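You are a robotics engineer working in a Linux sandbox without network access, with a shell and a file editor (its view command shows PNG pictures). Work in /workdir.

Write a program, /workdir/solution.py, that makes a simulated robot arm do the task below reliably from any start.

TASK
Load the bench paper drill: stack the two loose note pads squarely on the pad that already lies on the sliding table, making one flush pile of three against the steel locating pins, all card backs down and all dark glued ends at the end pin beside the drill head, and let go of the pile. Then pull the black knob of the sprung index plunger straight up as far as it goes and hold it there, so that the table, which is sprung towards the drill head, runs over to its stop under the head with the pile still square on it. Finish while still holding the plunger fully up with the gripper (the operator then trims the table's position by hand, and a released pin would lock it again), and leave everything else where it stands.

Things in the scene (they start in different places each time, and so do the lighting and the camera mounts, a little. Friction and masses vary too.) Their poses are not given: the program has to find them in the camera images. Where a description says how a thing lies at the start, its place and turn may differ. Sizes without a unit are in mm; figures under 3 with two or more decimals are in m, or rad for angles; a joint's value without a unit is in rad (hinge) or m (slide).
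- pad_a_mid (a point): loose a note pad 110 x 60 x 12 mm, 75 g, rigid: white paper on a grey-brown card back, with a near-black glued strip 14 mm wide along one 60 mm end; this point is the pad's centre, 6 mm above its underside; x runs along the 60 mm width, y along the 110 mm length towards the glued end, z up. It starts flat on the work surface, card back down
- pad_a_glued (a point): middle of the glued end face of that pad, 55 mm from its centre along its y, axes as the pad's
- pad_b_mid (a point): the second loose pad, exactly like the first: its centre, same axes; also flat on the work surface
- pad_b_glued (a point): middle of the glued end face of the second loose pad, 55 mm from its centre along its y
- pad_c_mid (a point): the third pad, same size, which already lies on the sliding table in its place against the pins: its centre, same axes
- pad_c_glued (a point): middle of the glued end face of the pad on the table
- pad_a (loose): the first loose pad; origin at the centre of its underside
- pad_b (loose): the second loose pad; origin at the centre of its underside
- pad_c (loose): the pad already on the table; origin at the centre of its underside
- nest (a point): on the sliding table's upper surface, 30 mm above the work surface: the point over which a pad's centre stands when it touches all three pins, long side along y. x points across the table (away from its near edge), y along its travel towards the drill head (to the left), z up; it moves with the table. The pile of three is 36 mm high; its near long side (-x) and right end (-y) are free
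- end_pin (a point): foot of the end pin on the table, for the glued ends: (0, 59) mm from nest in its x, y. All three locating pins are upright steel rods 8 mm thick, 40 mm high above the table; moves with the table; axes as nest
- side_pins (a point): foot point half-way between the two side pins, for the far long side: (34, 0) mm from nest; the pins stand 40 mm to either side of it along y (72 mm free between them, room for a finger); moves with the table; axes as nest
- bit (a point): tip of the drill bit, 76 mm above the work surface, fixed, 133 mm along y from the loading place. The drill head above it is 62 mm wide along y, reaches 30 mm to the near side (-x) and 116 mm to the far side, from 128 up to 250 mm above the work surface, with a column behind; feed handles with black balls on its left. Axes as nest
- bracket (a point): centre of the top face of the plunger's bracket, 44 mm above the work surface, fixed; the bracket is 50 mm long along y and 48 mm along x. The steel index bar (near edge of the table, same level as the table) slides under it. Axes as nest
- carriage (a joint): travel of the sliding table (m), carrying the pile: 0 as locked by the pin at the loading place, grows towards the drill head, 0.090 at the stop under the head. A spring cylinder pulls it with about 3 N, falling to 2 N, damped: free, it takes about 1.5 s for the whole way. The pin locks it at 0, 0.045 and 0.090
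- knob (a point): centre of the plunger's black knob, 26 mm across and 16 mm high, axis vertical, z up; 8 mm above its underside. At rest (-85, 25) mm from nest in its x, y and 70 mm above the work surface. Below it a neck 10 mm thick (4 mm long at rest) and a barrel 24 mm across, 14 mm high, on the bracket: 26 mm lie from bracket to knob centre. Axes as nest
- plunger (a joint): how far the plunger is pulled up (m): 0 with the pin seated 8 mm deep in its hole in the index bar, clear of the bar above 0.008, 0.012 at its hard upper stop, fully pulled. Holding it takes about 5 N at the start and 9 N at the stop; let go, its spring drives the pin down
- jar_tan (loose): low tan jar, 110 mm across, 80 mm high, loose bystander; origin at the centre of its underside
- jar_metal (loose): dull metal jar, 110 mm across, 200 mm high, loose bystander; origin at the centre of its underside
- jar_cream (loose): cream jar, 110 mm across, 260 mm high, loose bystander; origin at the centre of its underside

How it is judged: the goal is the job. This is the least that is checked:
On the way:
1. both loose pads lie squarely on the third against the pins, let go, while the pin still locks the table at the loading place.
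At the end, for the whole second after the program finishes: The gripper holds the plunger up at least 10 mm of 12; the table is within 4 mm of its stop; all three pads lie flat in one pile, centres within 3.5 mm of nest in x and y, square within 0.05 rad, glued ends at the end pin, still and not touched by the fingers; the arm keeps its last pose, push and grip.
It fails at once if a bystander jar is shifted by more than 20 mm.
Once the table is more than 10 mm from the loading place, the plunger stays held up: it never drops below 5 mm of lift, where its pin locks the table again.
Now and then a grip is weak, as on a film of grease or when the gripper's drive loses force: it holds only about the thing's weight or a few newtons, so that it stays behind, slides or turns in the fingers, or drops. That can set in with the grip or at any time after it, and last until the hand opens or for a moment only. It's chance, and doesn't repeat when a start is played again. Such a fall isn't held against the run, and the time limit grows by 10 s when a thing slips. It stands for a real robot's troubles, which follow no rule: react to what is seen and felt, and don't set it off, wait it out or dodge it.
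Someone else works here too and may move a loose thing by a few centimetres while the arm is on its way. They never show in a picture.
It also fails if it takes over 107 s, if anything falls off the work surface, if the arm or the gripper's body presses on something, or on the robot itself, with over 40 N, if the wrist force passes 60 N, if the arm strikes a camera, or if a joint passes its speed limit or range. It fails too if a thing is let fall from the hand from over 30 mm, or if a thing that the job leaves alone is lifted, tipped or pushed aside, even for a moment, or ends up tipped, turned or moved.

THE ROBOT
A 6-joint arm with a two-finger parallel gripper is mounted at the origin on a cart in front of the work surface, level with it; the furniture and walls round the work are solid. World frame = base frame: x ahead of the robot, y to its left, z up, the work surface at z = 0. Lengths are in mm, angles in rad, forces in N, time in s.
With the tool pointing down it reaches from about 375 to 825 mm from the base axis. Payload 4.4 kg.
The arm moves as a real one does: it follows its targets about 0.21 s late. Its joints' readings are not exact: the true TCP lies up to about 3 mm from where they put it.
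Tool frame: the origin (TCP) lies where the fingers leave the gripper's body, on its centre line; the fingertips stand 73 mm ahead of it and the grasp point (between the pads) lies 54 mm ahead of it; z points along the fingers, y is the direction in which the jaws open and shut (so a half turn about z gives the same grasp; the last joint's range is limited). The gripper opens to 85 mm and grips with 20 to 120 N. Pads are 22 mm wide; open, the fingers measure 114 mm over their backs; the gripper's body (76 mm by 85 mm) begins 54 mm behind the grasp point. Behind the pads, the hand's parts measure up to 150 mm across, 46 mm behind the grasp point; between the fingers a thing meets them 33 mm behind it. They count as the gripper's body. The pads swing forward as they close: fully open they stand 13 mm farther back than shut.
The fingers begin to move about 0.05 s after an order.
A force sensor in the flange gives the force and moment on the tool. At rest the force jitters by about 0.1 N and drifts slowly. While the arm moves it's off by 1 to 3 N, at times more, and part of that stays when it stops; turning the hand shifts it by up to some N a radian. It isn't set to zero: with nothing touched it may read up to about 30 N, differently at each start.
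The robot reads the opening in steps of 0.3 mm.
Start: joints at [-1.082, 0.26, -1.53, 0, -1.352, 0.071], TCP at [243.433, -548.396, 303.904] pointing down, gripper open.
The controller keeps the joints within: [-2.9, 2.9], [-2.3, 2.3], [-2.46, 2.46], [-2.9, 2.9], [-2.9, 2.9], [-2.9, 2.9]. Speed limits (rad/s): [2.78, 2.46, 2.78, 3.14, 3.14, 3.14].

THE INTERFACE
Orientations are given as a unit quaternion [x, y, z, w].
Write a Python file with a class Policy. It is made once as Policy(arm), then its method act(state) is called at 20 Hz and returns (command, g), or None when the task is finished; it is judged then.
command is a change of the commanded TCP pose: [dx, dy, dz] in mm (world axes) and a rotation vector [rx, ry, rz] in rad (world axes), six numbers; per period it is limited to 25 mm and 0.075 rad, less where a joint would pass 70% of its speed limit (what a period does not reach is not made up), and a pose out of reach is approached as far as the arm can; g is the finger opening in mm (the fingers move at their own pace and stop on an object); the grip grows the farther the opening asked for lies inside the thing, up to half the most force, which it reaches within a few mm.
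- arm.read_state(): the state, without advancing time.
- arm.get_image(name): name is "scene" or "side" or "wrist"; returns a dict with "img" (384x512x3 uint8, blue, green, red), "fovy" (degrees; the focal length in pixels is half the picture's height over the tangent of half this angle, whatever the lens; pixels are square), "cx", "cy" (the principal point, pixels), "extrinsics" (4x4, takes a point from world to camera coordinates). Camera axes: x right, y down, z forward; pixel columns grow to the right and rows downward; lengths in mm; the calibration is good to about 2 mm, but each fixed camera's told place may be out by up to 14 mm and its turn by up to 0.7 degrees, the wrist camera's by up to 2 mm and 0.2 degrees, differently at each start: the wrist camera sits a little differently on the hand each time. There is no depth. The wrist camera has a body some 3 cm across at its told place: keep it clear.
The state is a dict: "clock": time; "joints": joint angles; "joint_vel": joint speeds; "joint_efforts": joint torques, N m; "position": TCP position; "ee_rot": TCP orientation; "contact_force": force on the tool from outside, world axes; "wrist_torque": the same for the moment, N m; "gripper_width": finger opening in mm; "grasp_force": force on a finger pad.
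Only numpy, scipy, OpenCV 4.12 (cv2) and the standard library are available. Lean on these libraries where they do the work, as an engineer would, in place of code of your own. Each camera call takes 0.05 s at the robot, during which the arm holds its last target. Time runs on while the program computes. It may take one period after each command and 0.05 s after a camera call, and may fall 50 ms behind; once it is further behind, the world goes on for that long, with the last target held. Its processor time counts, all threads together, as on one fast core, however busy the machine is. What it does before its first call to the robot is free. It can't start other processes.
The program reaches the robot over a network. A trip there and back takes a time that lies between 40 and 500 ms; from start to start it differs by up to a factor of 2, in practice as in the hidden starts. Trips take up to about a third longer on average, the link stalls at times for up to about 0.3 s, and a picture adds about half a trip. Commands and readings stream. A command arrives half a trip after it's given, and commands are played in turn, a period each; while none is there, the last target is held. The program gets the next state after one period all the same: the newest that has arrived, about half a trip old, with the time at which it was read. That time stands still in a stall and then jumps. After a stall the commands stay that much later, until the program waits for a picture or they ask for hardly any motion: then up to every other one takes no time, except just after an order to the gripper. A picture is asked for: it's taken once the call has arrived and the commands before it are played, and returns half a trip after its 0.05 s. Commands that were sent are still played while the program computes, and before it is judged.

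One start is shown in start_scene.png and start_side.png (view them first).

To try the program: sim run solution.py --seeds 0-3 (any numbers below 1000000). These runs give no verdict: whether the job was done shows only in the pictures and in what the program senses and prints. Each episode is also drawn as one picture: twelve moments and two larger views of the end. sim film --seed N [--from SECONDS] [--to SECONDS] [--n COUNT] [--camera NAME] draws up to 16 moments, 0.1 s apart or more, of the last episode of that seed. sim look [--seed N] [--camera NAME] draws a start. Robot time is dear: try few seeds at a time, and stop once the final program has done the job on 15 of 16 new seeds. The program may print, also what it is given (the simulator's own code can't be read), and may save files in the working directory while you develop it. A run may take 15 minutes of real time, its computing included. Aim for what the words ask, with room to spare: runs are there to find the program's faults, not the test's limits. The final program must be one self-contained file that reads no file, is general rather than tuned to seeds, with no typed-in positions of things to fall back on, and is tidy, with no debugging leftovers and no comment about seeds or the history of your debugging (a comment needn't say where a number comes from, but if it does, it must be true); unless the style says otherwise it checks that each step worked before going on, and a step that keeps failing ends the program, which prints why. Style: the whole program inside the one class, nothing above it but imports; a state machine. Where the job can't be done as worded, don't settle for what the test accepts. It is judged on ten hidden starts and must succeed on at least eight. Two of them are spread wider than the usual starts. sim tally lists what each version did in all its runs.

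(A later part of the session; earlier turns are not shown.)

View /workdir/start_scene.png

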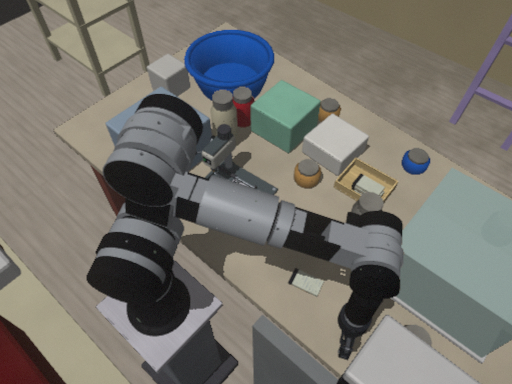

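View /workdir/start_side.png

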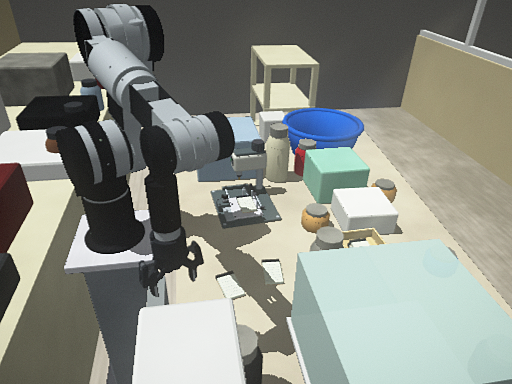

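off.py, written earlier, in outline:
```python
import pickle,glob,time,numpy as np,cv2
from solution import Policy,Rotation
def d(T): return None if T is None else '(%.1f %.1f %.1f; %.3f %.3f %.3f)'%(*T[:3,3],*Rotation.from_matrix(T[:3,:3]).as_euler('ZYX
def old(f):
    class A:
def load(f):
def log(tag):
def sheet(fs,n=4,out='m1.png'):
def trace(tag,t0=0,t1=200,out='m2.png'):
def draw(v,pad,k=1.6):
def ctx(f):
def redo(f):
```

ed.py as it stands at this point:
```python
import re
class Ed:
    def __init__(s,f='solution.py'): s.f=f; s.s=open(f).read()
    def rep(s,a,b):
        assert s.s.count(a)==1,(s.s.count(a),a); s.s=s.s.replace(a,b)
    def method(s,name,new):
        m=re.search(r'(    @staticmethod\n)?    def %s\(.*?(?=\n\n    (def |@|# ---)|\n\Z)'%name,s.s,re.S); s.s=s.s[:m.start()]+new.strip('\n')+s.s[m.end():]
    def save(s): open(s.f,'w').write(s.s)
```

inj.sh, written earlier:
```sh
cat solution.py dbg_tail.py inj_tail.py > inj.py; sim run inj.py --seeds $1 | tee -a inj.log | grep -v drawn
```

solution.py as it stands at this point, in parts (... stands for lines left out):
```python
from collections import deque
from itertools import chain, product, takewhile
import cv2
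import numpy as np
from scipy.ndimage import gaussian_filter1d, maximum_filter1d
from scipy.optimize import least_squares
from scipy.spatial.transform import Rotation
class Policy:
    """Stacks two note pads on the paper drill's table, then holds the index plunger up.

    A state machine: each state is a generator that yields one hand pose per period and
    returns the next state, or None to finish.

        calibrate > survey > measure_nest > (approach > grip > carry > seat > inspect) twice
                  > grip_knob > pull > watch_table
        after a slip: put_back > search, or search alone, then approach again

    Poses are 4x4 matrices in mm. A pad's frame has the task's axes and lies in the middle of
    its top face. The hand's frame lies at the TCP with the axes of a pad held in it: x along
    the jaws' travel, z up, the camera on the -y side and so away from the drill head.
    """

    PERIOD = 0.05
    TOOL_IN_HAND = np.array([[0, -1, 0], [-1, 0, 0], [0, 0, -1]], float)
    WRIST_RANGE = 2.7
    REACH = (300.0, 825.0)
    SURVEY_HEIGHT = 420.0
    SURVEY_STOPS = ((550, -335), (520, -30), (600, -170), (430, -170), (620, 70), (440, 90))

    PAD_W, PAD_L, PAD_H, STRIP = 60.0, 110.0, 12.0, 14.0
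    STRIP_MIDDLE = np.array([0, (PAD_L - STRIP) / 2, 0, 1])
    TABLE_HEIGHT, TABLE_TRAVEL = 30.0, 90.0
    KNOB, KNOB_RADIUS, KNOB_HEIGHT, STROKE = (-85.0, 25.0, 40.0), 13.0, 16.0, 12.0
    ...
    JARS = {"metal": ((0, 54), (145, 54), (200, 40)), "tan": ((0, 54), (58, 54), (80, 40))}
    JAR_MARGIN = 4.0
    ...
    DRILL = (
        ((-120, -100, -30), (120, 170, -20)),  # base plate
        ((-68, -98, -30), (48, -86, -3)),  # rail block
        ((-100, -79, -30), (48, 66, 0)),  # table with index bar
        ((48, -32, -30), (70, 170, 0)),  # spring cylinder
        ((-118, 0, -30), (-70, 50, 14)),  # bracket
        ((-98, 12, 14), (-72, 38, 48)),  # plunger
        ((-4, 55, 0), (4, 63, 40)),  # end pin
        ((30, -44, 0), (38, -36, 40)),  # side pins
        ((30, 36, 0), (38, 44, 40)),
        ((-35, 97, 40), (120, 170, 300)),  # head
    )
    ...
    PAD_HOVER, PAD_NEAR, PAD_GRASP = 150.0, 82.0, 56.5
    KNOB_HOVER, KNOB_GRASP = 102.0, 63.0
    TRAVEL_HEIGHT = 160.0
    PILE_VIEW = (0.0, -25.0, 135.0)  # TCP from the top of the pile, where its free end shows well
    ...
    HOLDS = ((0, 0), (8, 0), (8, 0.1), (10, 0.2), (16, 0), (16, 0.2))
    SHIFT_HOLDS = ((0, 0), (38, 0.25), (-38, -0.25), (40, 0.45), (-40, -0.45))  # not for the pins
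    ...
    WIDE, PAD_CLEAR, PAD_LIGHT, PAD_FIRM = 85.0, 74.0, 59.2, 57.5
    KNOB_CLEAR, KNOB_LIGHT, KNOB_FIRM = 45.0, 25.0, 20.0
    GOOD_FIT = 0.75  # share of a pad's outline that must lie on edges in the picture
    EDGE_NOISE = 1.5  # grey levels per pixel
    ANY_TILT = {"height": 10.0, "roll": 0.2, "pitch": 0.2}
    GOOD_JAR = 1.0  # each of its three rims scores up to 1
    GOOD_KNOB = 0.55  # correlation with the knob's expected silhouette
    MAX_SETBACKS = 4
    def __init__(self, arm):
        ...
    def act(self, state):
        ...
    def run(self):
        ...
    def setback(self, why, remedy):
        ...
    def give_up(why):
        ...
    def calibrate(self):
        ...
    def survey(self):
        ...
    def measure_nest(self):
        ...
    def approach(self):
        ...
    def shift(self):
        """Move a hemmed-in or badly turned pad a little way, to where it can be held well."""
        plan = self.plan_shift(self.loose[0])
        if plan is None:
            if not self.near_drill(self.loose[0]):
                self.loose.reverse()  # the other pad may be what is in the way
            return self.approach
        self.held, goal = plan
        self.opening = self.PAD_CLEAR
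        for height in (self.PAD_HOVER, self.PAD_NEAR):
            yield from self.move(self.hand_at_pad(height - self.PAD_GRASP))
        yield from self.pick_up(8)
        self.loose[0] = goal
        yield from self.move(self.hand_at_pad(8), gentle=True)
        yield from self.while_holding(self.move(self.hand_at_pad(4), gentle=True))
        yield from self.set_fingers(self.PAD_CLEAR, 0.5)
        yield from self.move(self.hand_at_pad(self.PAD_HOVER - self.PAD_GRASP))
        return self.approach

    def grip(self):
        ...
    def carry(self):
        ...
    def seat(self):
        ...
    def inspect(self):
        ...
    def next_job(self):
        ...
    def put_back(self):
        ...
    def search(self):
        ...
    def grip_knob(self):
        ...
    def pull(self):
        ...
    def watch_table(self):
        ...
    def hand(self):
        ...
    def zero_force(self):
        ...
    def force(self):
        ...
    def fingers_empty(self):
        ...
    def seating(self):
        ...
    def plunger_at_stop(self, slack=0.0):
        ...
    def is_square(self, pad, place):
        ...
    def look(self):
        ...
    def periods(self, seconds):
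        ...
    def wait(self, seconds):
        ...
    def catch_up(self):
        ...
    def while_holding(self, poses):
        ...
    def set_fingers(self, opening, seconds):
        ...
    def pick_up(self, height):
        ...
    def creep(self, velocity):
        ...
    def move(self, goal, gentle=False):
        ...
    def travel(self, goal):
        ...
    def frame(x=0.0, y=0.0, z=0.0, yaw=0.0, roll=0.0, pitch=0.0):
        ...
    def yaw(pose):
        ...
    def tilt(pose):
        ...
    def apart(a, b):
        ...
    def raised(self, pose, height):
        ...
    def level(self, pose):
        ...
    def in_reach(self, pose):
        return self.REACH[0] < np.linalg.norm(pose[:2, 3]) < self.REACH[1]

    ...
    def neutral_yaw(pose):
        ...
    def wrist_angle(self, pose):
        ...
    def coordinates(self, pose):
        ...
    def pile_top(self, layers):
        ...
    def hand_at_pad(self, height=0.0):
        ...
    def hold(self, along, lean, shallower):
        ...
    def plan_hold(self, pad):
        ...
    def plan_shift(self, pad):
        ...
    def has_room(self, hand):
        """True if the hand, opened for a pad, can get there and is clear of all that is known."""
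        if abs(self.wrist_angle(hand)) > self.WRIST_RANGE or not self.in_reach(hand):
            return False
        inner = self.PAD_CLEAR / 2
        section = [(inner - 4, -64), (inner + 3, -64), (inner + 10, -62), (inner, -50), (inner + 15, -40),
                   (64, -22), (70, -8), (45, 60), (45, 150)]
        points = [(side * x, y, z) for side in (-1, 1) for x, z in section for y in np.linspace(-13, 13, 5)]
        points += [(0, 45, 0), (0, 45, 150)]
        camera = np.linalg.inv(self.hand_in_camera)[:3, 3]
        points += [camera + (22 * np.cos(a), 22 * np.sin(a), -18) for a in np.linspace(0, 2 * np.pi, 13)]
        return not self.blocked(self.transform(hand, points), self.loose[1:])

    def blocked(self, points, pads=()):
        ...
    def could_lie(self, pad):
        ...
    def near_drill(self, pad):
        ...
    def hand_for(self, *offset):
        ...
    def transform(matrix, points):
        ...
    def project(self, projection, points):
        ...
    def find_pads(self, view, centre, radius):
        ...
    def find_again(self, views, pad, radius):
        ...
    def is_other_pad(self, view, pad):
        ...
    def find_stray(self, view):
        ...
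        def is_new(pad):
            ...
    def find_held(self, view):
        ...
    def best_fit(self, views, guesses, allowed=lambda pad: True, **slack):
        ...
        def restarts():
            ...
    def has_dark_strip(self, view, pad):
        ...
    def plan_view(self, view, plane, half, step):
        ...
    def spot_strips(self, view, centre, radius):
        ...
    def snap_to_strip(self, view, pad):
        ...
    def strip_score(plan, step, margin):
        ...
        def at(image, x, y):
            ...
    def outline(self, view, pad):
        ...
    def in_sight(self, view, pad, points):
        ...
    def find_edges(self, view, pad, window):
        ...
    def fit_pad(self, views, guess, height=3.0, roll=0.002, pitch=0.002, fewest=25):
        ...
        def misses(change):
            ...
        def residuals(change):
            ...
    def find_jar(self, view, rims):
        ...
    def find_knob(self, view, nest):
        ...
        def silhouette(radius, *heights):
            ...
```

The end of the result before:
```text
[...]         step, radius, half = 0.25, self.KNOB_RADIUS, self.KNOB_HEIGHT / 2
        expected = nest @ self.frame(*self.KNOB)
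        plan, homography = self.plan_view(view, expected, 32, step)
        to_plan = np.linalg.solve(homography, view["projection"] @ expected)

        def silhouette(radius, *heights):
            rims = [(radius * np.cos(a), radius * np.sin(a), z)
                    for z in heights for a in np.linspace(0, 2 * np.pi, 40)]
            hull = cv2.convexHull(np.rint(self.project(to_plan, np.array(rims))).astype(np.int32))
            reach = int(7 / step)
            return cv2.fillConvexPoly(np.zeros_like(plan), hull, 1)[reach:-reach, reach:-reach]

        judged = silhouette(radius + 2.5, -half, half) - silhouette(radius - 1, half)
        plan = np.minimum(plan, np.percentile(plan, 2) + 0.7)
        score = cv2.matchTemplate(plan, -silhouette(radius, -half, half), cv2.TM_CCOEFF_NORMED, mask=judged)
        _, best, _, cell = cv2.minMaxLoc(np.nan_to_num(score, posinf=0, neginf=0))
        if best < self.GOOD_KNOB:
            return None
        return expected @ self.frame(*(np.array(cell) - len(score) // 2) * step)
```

```bash
cd /workdir; python3 -c "
from off import *
L=log(4120);f0=L[100][3]['contact_force']
for l in L[::3]:
  s=l[3]
  if 53<s['clock']<57: print(l[0],'%.1f %.1f %.1f %.1f'%(s['clock'],l[2],s['gripper_width'],s['grasp_force']),l[1],s['position'],s['contact_force']-f0)
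print(d(load('r/4120/10.pkl')['held']))
"; sim film --seed 18 --from 53.4 --to 56.2 --n 8 --camera wrist | tee /tmp/o; cp $(awk '{print $NF}' /tmp/o | tail -1) m1.png
```

View /workdir/m1.png

```text
shift 53.1 74.0 74.0 0.0 [ 352.17 -269.51   69.38] [ 367.95 -278.32   94.28] [ 0.3  -0.31 -0.26]
shift 53.3 74.0 74.0 0.0 [ 352.17 -269.51   68.86] [ 366.57 -277.99   84.93] [ 1.27 -1.33 -0.67]
shift 53.4 74.0 74.0 0.0 [ 352.17 -269.51   68.86] [ 365.9  -277.85   77.57] [ 0.93 -0.89 -0.64]
shift 53.6 72.0 74.0 0.0 [ 352.17 -269.51   68.86] [ 366.46 -278.09   74.69] [ 0.32 -0.93 -0.58]
shift 53.7 66.0 74.0 0.0 [ 352.17 -269.51   68.86] [ 367.36 -278.42   74.39] [ 0.56 -1.32 -0.74]
shift 53.9 61.4 74.0 0.0 [ 352.17 -269.51   68.86] [ 367.81 -278.55   74.57] [ 0.39 -1.51 -0.96]
shift 54.0 59.8 68.2 0.0 [ 352.17 -269.51   68.86] [ 367.89 -278.55   74.56] [ 0.2  -1.51 -0.73]
shift 54.2 59.2 62.2 0.4 [ 352.17 -269.51   68.86] [ 367.53 -278.45   73.95] [-0.6  -1.01 -0.47]
shift 54.3 59.2 60.3 4.3 [ 352.17 -269.51   69.68] [ 367.34 -278.44   73.66] [-3.94 -0.79  7.2 ]
shift 54.5 59.2 59.2 6.3 [ 352.17 -269.51   72.86] [ 367.33 -278.51   73.69] [-5.65 -0.22 11.1 ]
shift 54.6 59.2 59.2 6.3 [ 352.17 -269.51   76.03] [ 367.32 -278.54   73.7 ] [-5.59 -0.14 11.19]
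shift 54.8 59.2 59.2 6.3 [ 352.17 -269.51   76.86] [ 367.35 -278.54   73.71] [-5.57 -0.27 11.03]
shift 54.9 59.2 59.2 6.6 [ 351.75 -269.36   76.86] [ 367.2  -278.3    73.61] [-1.9  -3.94 11.88]
shift 55.1 59.2 59.2 0.0 [ 349.4  -268.48   76.86] [ 365.91 -278.15   75.13] [ 0.48 -0.42 -1.66]
shift 55.2 59.2 59.2 0.0 [ 344.65 -266.72   76.86] [ 365.13 -278.8    78.36] [ 0.65 -0.57 -2.03]
shift 55.4 59.2 59.2 0.0 [ 338.12 -264.29   76.86] [ 365.68 -278.97   80.73] [ 0.4  -0.99 -1.72]
shift 55.5 59.2 59.2 0.0 [ 331.1  -261.69   76.86] [ 365.65 -278.29   81.37] [ 0.19 -0.96 -1.68]
shift 55.7 59.2 59.2 0.0 [ 325.05 -259.44   76.86] [ 364.48 -277.89   81.64] [ 0.65 -1.19 -1.26]
shift 55.8 59.2 59.2 0.0 [ 321.07 -257.96   76.86] [ 362.89 -277.45   82.62] [ 0.69 -1.46 -1.37]
shift 56.0 59.2 59.2 0.0 [ 319.49 -257.37   76.86] [ 361.37 -276.99   83.76] [ 0.84 -0.59 -1.67]
shift 56.1 60.7 59.2 0.0 [ 319.36 -257.32   76.86] [ 359.59 -276.57   84.76] [ 0.85 -0.97 -1.36]
shift 56.3 65.1 59.2 0.0 [ 319.36 -257.32   76.86] [ 357.39 -277.29   85.26] [ 0.08 -0.55 -1.95]
shift 56.4 69.6 59.2 0.0 [ 319.36 -257.32   76.86] [ 356.02 -277.85   85.45] [ 0.81 -0.95 -1.23]
shift 56.6 74.0 63.6 0.0 [ 319.36 -257.32   76.86] [ 355.55 -278.01   85.5 ] [ 0.74 -1.   -0.71]
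shift 56.7 74.0 68.0 0.0 [ 319.36 -257.32   79.89] [ 355.47 -278.02   85.5 ] [ 0.7  -0.77 -1.  ]
shift 56.9 74.0 72.3 0.0 [ 319.36 -257.32   94.8 ] [ 355.48 -278.06   85.57] [ 0.69 -0.96 -1.18]
(-0.6 -34.0 -78.0; 0.000 0.000 0.450)
picture: /workdir/pics/part_0_18.png
```

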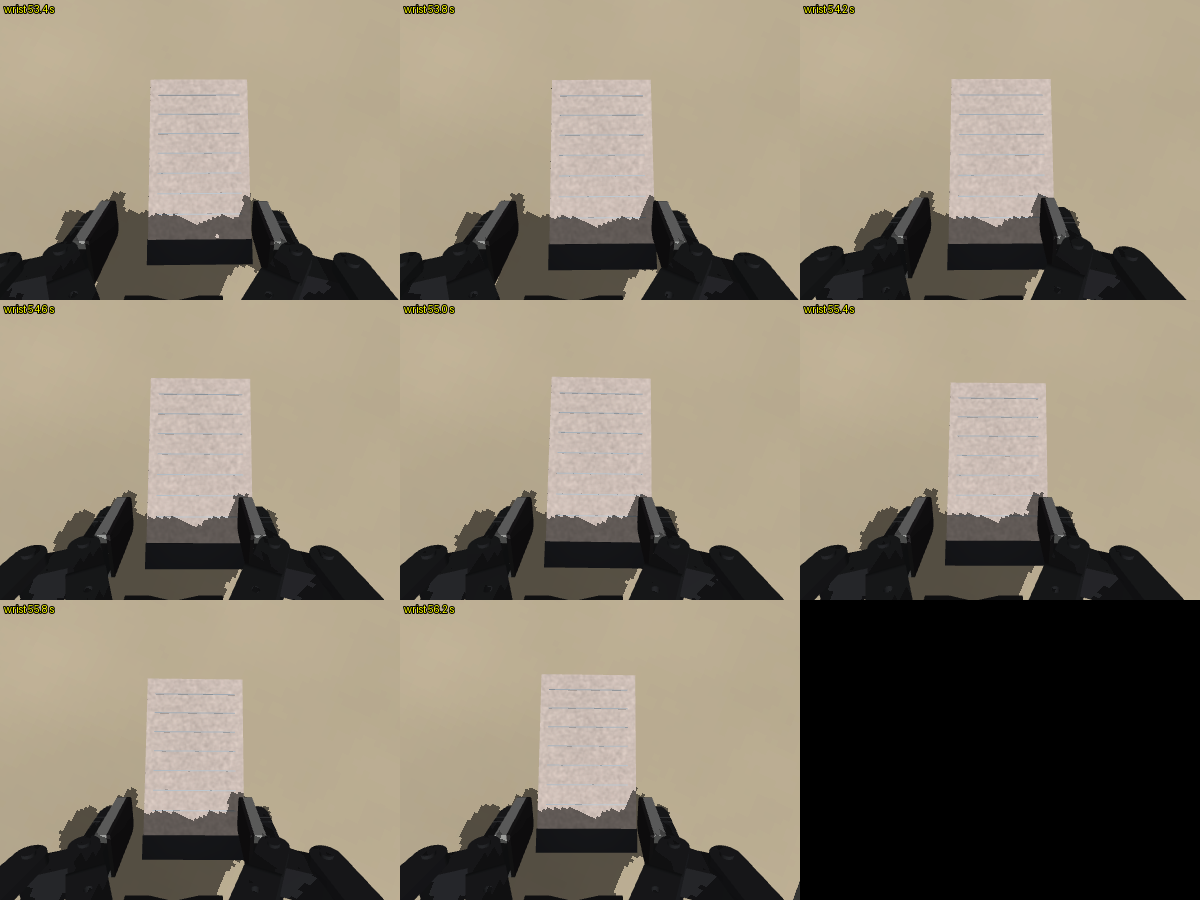

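```bash
cd /workdir; python3 - <<'E'
from ed import Ed
e=Ed()
e.rep('''    REACH = (300.0, 825.0)
''','''    PAD_REACH = (300.0, 825.0)  # pads at other distances from the base axis are not ours
    SHOULDER, WRIST_CENTRE, ARM_SPAN = (0, 0, 345), (0, 0, 293), (362.0, 850.0)
''')
e.rep("self.REACH[0] < np.linalg.norm(pose[:2, 3]) < self.REACH[1]","self.PAD_REACH[0] < np.linalg.norm(pose[:2, 3]) < self.PAD_REACH[1]")
e.rep('''        if abs(self.wrist_angle(hand)) > self.WRIST_RANGE or not self.in_reach(hand):
''','''        span = np.linalg.norm(self.transform(hand, self.WRIST_CENTRE) - self.SHOULDER)
        if abs(self.wrist_angle(hand)) > self.WRIST_RANGE or not self.ARM_SPAN[0] < span < self.ARM_SPAN[1]:
''')
e.rep('''        after a slip: put_back > search, or search alone, then approach again
''','''
    The remedies shift (no room for the hand), put_back (pad turned in the fingers) and search
    (pad fallen or misplaced) lead back to approach.
''')
e.rep('''        yield from self.pick_up(8)
        self.loose[0] = goal
        yield from self.move(self.hand_at_pad(8), gentle=True)
''','''        yield from self.pick_up(8)
        self.loose[0] = goal
        yield from self.move(self.hand_at_pad(8), gentle=True)
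''')
e.save()
E
cat > inj_tail.py <<'E'

_Q=Policy
class Policy(_Q):
    a=0
    def plan_hold(s,pad):
        if not s.a: s.a=1; s.JARS=dict(s.JARS,fake=s.JARS['metal']); s.jars['fake']=((pad@[110,0,0,1])[:2],2)
        return _Q.plan_hold(s,pad)
E
bash inj.sh 12; sed -n 304,690p solution.py; awk 'length>110{print FILENAME": "FNR}' solution.py
```

```text
seed 12: stopped at 20.61 s: the arm or the gripper's body pressed on something with over 40 N (arm wrist1 on paper_drill_c8) (20.61 s, 3.17 s of it while the program computed)
  peaks (forces smoothed over 0.04 s; joint_speed as a share of its limit): {'wrist_N': 7.13, 'joint_speed': 0.3}
  printed:
    TAG r/3456
    0.0 calibrate | 
    0.5 survey | #0 #1 knob [-84.5   27.25] metal [ 719.16 -415.44] 1.4 tan [791.95 -61.34] 1.5 nest (585.0 -0.6 30.0; -0.134 0.000 0.000) ['(655.1 -224.2 12.0; -0.315 0.000 0.000)', '(498.5 -292.1 12.0; 0.401 0.000 0.000)']
    7.9 measure_nest | #2 q0.99/1 
    12.0 approach | #3 q1.00/1 14.4 s: there is no room for a good hold on the pad; trying again
    (653.7 -223.5 12.7; -0.316 0.000 0.000)
    14.4 shift | 
1 run
        self.zero_force()
        while self.target[2, 3] > grasp[2, 3] + 10 and self.force()[2] < 5 and not self.fingers_empty():
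            yield self.creep([0, 0, -15])
        yield from self.set_fingers(self.WIDE, 0.5)
        return self.approach

    def search(self):
        """Look for a stray pad, however it lies, around where it was last known to be."""
        self.opening = self.WIDE
        x, y = np.linalg.solve(self.nest, self.loose[0])[:2, 3]
        places = ((x, min(y - 10, 0), 200), (x / 2, min(y / 2, -40), 290), (0, -10, 250))
        for viewpoint in filter(self.has_room, (self.nest @ self.frame(*place) for place in places)):
            yield from self.travel(viewpoint)
            view = yield from self.look()
            pad = self.find_stray(view)
            if pad is not None:
                self.loose[0] = pad
                return self.inspect if self.is_square(pad, self.pile_top(self.layers + 1)) else self.approach
        return self.give_up("a pad has gone astray and is not to be seen lying paper side up")

    def grip_knob(self):
        """Centre the fingers on the knob and close them."""
        self.opening = self.KNOB_CLEAR
        yield from self.travel(self.raised(self.nest @ self.frame(*self.KNOB), self.KNOB_HOVER))
        view = yield from self.look()
        knob = self.find_knob(view, self.nest)
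        if knob is None:
            return self.setback("the knob was not recognised", self.grip_knob)
        # Joints that reversed during the pull would stick and wrench the knob sideways,
        # so the hand goes too low first and is already rising when the fingers close.
        grasp = knob @ self.frame(-self.jaw_middle, 0, self.KNOB_GRASP)
        yield from self.move(self.raised(grasp, -9), gentle=True)
        yield from self.wait(0.1)
        yield from self.move(self.raised(grasp, -1))
        yield from self.catch_up()
        self.zero_force()
        for self.opening in np.linspace(2 * self.KNOB_RADIUS + 6, self.KNOB_LIGHT, 8):
            yield self.creep([0, 0, 2])
        for _ in self.periods(2):
            if self.state["grasp_force"] > 4:
                self.knob_rest = self.hand()[2, 3]
                return self.pull
            self.opening -= 1.5 * self.PERIOD
            yield self.creep([0, 0, 2])
        return self.setback("the fingers did not meet the knob", self.grip_knob)

    def pull(self):
        """Raise the knob until its hard stop is felt, giving way along the jaws' travel."""
        for _ in self.periods(12):
            lift = self.hand()[2, 3] - self.knob_rest
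            force = self.force()
            if self.plunger_at_stop():
                return self.watch_table
            # Letting go is harmless only while the pin is still deep in its hole.
            slipping = lift > 2 and -force[2] < (4 if lift < 4 else 2.5)
            if slipping or -force[2] > 35:
                break
            self.opening = max(self.KNOB_FIRM, self.opening - 6 * self.PERIOD)
            speed = np.clip(0.8 * (self.STROKE - 0.3 - lift), 0.8, 5)
            side_load = force[0] - np.clip(force[0], -5, 5)
            yield self.creep([np.clip(0.06 * side_load, -1, 1), 0, speed])
        yield from self.set_fingers(self.KNOB_CLEAR, 0.3)
        return self.setback("the plunger did not come up to its stop", self.grip_knob)

    def watch_table(self):
        """Keep the plunger up until the pile is seen under the drill head."""
        end = self.pile_top(3) @ self.frame(y=self.TABLE_TRAVEL)
        for _ in range(4):
            yield from self.wait(0.4)
            view = yield from self.look()
            if not self.plunger_at_stop(slack=2):
                return self.setback("the pull on the knob eased", self.pull)
            pad, support = self.fit_pad([view], end, height=0.3, fewest=8)
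            if support > self.GOOD_FIT and self.apart(pad, end) < 3:
                print("Done: the pile is under the drill head and the plunger is held at its stop")
                return None
        return self.give_up("the pile was not seen to arrive square under the drill head")

    # ------------------------------------------------------------------ sensing

    def hand(self):
        pose = self.frame(*self.state["position"])
        pose[:3, :3] = Rotation.from_quat(self.state["ee_rot"]).as_matrix() @ self.TOOL_IN_HAND.T
        return pose

    def zero_force(self):
        self.force_zero = np.median(self.recent_forces, axis=0)

    def force(self):
        """Force on the hand since the sensor was last zeroed, in the nest's axes."""
        return (self.state["contact_force"] - self.force_zero) @ self.nest[:3, :3]

    def fingers_empty(self):
        return self.state["gripper_width"] < self.PAD_W - 0.5 and self.state["grasp_force"] < 1

    def seating(self):
        """Gaps left, and forces pressed, towards the side pins, the end pin and the pile."""
        inwards = np.array([1, 1, -1])
        offset = np.linalg.solve(self.pile_top(self.layers + 1), self.hand() @ self.held)[:3, 3]
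        return -offset * inwards, -self.force() * inwards

    def plunger_at_stop(self, slack=0.0):
        """True if the knob is up and pulled clearly harder than its spring's 9 N."""
        lift = self.hand()[2, 3] - self.knob_rest
        return lift > self.STROKE - 1 and -self.force()[2] > 13.5 - slack

    def is_square(self, pad, place):
        """True if the pad lies flat in its place, with hardly any gap to the pins."""
        offset = np.linalg.solve(place, pad)
        return (offset[:2, 3].min() > -1.5 and np.abs(offset[:3, 3]).max() < 3.5
                and abs(self.yaw(offset)) < 0.025 and self.tilt(offset) < 0.05)

    def look(self):
        """Let the arm come to rest, then take a wrist picture with its 3x4 projection."""
        yield from self.wait(0.35)
        shot = self.arm.get_image("wrist")
        self.state = self.arm.read_state()
        colour = shot["img"].astype(np.float32)
        focal = len(colour) / 2 / np.tan(np.radians(shot["fovy"]) / 2)
        intrinsics = np.array([[focal, 0, shot["cx"]], [0, focal, shot["cy"]], [0, 0, 1]])
        extrinsics = np.array(shot["extrinsics"])
        camera = np.linalg.inv(extrinsics)
        hand = camera @ self.hand_in_camera
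        lag = np.linalg.solve(self.target, hand)
        if np.linalg.norm(lag[:3, 3]) > 8 or abs(self.yaw(lag)) > 0.05:
            self.target = hand  # the controller has dropped some of the motion asked of it
        projection = intrinsics @ extrinsics[:3]
        pile = np.zeros(colour.shape[:2], np.uint8)
        if self.held is not None:
            corners = np.array([(-1, -1, 0), (-1, 1, 0), (1, 1, 0), (1, -1, 0)]) * (self.PAD_W / 2, self.PAD_L / 2, 0)
            cv2.fillConvexPoly(pile, self.project(projection @ self.pile_top(self.layers), corners).astype(np.int32), 1)
        return {"colour": colour, "log": np.log(colour.mean(2) + 8), "pile": pile > 0,
                "projection": projection, "eye": camera[:, 3],
                "hand": hand, "opening": self.state["gripper_width"]}

    # ------------------------------------------------------------------ motion

    def periods(self, seconds):
        return range(max(1, round(seconds / self.PERIOD)))

    def wait(self, seconds):
        for _ in self.periods(seconds):
            yield self.target

    def catch_up(self):
        """Wait until the hand has followed its target."""
        for _ in self.periods(2.5):
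            if np.linalg.norm(self.hand()[:3, 3] - self.target[:3, 3]) < 1.5:
                break
            yield self.target

    def while_holding(self, poses):
        """The given motion, cut short if the pad leaves the fingers."""
        return takewhile(lambda _: not self.fingers_empty(), poses)

    def set_fingers(self, opening, seconds):
        for self.opening in np.linspace(self.opening, opening, len(self.periods(seconds)) + 1)[1:]:
            yield self.target

    def pick_up(self, height):
        """Go down to the pad and lift it in a light grip: closing fingers also press downwards."""
        yield from self.move(self.hand_at_pad(), gentle=True)
        yield from self.wait(0.25)
        yield from self.set_fingers(self.PAD_W + 2, 0.3)
        yield from self.set_fingers(self.PAD_LIGHT, 0.25)
        yield from self.wait(0.1)
        yield from self.move(self.raised(self.target, height), gentle=True)

    def creep(self, velocity):
        """The next hand pose at a velocity given in mm/s along the nest's axes."""
        return self.frame(*self.nest[:3, :3] @ velocity * self.PERIOD) @ self.target

    def move(self, goal, gentle=False):
        """Straight minimum-jerk move; a gentle one is slow enough not to swing or overshoot."""
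        start = self.coordinates(self.target)
        change = self.coordinates(goal) - start
        length = np.linalg.norm(change[:3])
        wrist_turn = self.wrist_angle(goal) - self.wrist_angle(self.target)
        angle = max(abs(wrist_turn), np.linalg.norm(change[3:] * (1, 2, 2)))
        seconds = max(length / 220, angle / 0.75, np.sqrt(length) * (0.22 if gentle else 0.1), 0.3)
        for t in np.linspace(0, 1, len(self.periods(seconds)) + 1)[1:]:
            yield self.frame(*start + change * t ** 3 * (10 - 15 * t + 6 * t * t))

    def travel(self, goal):
        """Move to a goal, going over the pins and the knob unless it lies straight above or below."""
        if self.apart(goal, self.target) > 5:
            for pose in (self.target, goal):
                if pose[2, 3] < self.TRAVEL_HEIGHT - 2:
                    yield from self.move(self.raised(pose, self.TRAVEL_HEIGHT - pose[2, 3]))
        yield from self.move(goal)

    # ------------------------------------------------------------------ geometry

    @staticmethod
    def frame(x=0.0, y=0.0, z=0.0, yaw=0.0, roll=0.0, pitch=0.0):
        """Pose from a place and turns about z, then the new y (roll), then x (pitch)."""
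        about_x, about_y, about_z = (cv2.Rodrigues(turn)[0] for turn in np.eye(3) * [pitch, roll, yaw])
        pose = np.eye(4)
        pose[:3, :3] = about_z @ about_y @ about_x
        pose[:3, 3] = x, y, z
        return pose

    @staticmethod
    def yaw(pose):
        return np.arctan2(pose[1, 0], pose[0, 0])

    @staticmethod
    def tilt(pose):
        return np.arccos(np.clip(pose[2, 2], -1, 1))

    @staticmethod
    def apart(a, b):
        return np.linalg.norm(a[:2, 3] - b[:2, 3])

    def raised(self, pose, height):
        return self.frame(z=height) @ pose

    def level(self, pose):
        return self.frame(*pose[:3, 3], self.yaw(pose))

    def in_reach(self, pose):
        return self.PAD_REACH[0] < np.linalg.norm(pose[:2, 3]) < self.PAD_REACH[1]

    @staticmethod
    def neutral_yaw(pose):
        """The hand's yaw at this place with the last joint in the middle of its range."""
        return np.arctan2(pose[1, 3], pose[0, 3]) + np.pi / 2

    def wrist_angle(self, pose):
        return (self.neutral_yaw(pose) - self.yaw(pose) + np.pi) % (2 * np.pi) - np.pi

    def coordinates(self, pose):
        """Arguments of frame() for a hand pose, the yaw unwrapped as the last joint needs it."""
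        _, roll, pitch = Rotation.from_matrix(pose[:3, :3]).as_euler("ZYX")
        return np.r_[pose[:3, 3], self.neutral_yaw(pose) - self.wrist_angle(pose), roll, pitch]

    def pile_top(self, layers):
        return self.raised(self.nest, layers * self.PAD_H)

    def hand_at_pad(self, height=0.0):
        """The hand pose for the planned hold on the current pad, drawn back by a height."""
        return self.loose[0] @ self.frame(z=height) @ np.linalg.inv(self.held)

    def hold(self, along, lean, shallower):
        """The hand's pose on a pad; a leaning hand is raised, as its fingers' corners dip."""
        fingers = self.frame(0, along, shallower + 8 * abs(lean), pitch=-lean)
        return fingers @ self.frame(-self.jaw_middle, 0, self.PAD_GRASP)

    def plan_hold(self, pad):
        """A pose of the pad in the hand that suits the pile and leaves the hand room; or None."""
        for shallower, (along, lean) in product((0, 3), self.HOLDS):
            hand = self.hold(along, lean, shallower)
            if self.has_room(pad @ hand):
                return np.linalg.inv(hand)
        return None

    def plan_shift(self, pad):
        """Any hold on the pad, and a free place nearby where it can be held well; or None."""
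        border = list(product(np.linspace(-38, 38, 5), np.linspace(-63, 63, 7), [-self.PAD_H / 2]))
        holds = [self.frame(yaw=flip) @ self.hold(*hold, 1) for flip in (0, np.pi) for hold in self.SHIFT_HOLDS]
        holds = [hand for hand in holds if self.has_room(pad @ hand)]
        for turn, distance, bearing in product((0, 0.8, -0.8), (35, 60), np.arange(8) * np.pi / 4):
            step = np.array([distance * np.cos(bearing), distance * np.sin(bearing), 0, turn])
            midway, goal = pad @ self.frame(*0.6 * step), pad @ self.frame(*step)
            if self.blocked(self.transform(goal, border), self.loose[1:]):
                continue
            if any(self.plan_hold(place) is None for place in (midway, goal)):
                continue
            for hand in holds:
                if all(self.has_room(place @ hand) for place in (midway, goal)):
                    return np.linalg.inv(hand), goal
        return None

    def has_room(self, hand):
        """True if the hand, opened for a pad, can get there and is clear of all that is known."""
        span = np.linalg.norm(self.transform(hand, self.WRIST_CENTRE) - self.SHOULDER)
        if abs(self.wrist_angle(hand)) > self.WRIST_RANGE or not self.ARM_SPAN[0] < span < self.ARM_SPAN[1]:
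            return False
        inner = self.PAD_CLEAR / 2
        section = [(inner - 4, -64), (inner + 3, -64), (inner + 10, -62), (inner, -50), (inner + 15, -40),
                   (64, -22), (70, -8), (45, 60), (45, 150)]
        points = [(side * x, y, z) for side in (-1, 1) for x, z in section for y in np.linspace(-13, 13, 5)]
        points += [(0, 45, 0), (0, 45, 150)]
        camera = np.linalg.inv(self.hand_in_camera)[:3, 3]
        points += [camera + (22 * np.cos(a), 22 * np.sin(a), -18) for a in np.linspace(0, 2 * np.pi, 13)]
        return not self.blocked(self.transform(hand, points), self.loose[1:])

    def blocked(self, points, pads=()):
        """True if any point lies in the bench, the drill, the pile, a jar or these pads."""
        corner = np.array([self.PAD_W / 2, self.PAD_L / 2, 0])
        boxes = [(self.nest, *box) for box in self.DRILL]
        boxes += [(pad, -corner - (0, 0, 3 * self.PAD_H), corner) for pad in (self.pile_top(self.layers), *pads)]
        for pose, low, high in boxes:
            local = self.transform(np.linalg.inv(pose), points)
            if ((local > low) & (local < high)).all(1).any():
                return True
        for name, (place, _) in self.jars.items():
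            distance = np.linalg.norm(points[:, :2] - place, axis=1)
            for height, radius in np.add(self.JARS[name], self.JAR_MARGIN):
                if ((distance < radius) & (points[:, 2] < height)).any():
                    return True
        return points[:, 2].min() < -2

    def could_lie(self, pad):
        """False for a pose at which a loose pad would be sunk halfway into something."""
        middle_sheet = list(product((-22, 0, 22), np.linspace(-47, 47, 9), [-self.PAD_H / 2]))
        return not self.blocked(self.transform(pad, middle_sheet))

    def near_drill(self, pad):
        """True if a pad at this place would lie on the drill's base or behind its head."""
        x, y = np.linalg.solve(self.nest, pad)[:2, 3]
        (left, front, _), (right, _, _) = self.DRILL[0]
        return left - self.PAD_W < x < right + self.PAD_W and y > front

    def hand_for(self, *offset):
        """The hand pose that puts the held pad at an offset from its place on the pile."""
        return self.pile_top(self.layers + 1) @ self.frame(*offset) @ np.linalg.inv(self.held)

    @staticmethod
    def transform(matrix, points):
        return np.asarray(points) @ matrix[:3, :3].T + matrix[:3, 3]

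    def project(self, projection, points):
        image = self.transform(projection, points)
        return image[..., :2] / image[..., 2:]

    # ------------------------------------------------------------------ vision

    def find_pads(self, view, centre, radius):
        """Flat pads around the centre, put at its height along their lines of sight."""
        pads = []
        for guess in self.spot_strips(view, centre, radius):
            pad = self.best_fit([view], [guess])
            if pad is not None:
                ray = (pad[:, 3] - view["eye"])[:3]
                pads.append(self.frame(*ray * (centre[2] - pad[2, 3]) / ray[2]) @ pad)
        return pads

    def find_again(self, views, pad, radius):
        """A pad that was last seen, or is expected, at the given pose; None if it is not near."""
        if self.tilt(pad) > 0.01:
            return self.best_fit(views, [pad], **self.ANY_TILT)
        guesses = self.spot_strips(views[0], pad[:3, 3], radius)
        return self.best_fit(views, [pad, *(g for g in guesses if not self.is_other_pad(views[0], g))])

    def is_other_pad(self, view, pad):
        """True if this is, by its place in the picture, the pad whose turn is still to come."""
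        pixels = self.project(view["projection"], np.array([pad, *self.loose[1:]])[:, :3, 3])
        return (np.linalg.norm(pixels[1:] - pixels[0], axis=1) < 25).any()

    def find_stray(self, view):
        """The current pad, lying somewhere below the hand at any height and tilt; or None."""
        leans = ((0, 0), (0, 0.3), (0.3, 0), (-0.3, 0), (0, -0.25))
        strip = self.frame(*self.STRIP_MIDDLE[:3])
        swings = [strip @ self.frame(roll=roll, pitch=pitch) @ np.linalg.inv(strip) for roll, pitch in leans]
        below = self.transform(view["hand"], (0, -30, 0))[:2]
        pile_strip = self.project(view["projection"] @ self.pile_top(self.layers), self.STRIP_MIDDLE[:3])

        def is_new(pad):
            pixel = self.project(view["projection"] @ pad, self.STRIP_MIDDLE[:3])
            return not self.is_other_pad(view, pad) and (np.linalg.norm(pixel - pile_strip) > 8 or self.could_lie(pad))

        rough = []
        for height in (self.PAD_H, self.TABLE_HEIGHT + self.PAD_H, self.pile_top(self.layers + 1)[2, 3] + 3):
            rough += list(filter(is_new, self.spot_strips(view, (*below, height), 170)))[:3]
        guesses = [pad @ swing for swing in swings for pad in rough]
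        return self.best_fit([view], guesses, lambda pad: self.in_reach(pad) and self.could_lie(pad), **self.ANY_TILT)

    def find_held(self, view):
        """The pose in the hand of the gripped pad, which may have slid or swung; or None."""
        if self.fingers_empty():
            return None
        expected = view["hand"] @ self.held
        from_pad = dict(view, hand=np.linalg.inv(self.held), projection=view["projection"] @ expected,
                        eye=np.linalg.solve(expected, view["eye"]))
        slip, support = self.fit_pad([from_pad], np.eye(4), fewest=18)
        if support < (self.GOOD_FIT if np.linalg.norm(slip[:3, 3]) < 0.7 else 0.88):
            guesses = [self.frame(z=drop, pitch=pitch) for pitch in (0, -0.08, 0.08, -0.16, 0.16) for drop in (0, -5)]
            slip = self.best_fit([from_pad], guesses, pitch=0.1, fewest=18)
        return None if slip is None else self.held @ slip

    def best_fit(self, views, guesses, allowed=lambda pad: True, **slack):
        """The best supported pad fitted from any guess, level if that fits as well; or None."""
        best, best_support = None, 0.0

        def restarts():
            # A near miss has usually caught on a shadow or a lower pad's edge beside the true one.
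solution.py: 433
solution.py: 434
solution.py: 563
solution.py: 595
solution.py: 664
solution.py: 670
solution.py: 681
solution.py: 843
solution.py: 887
```

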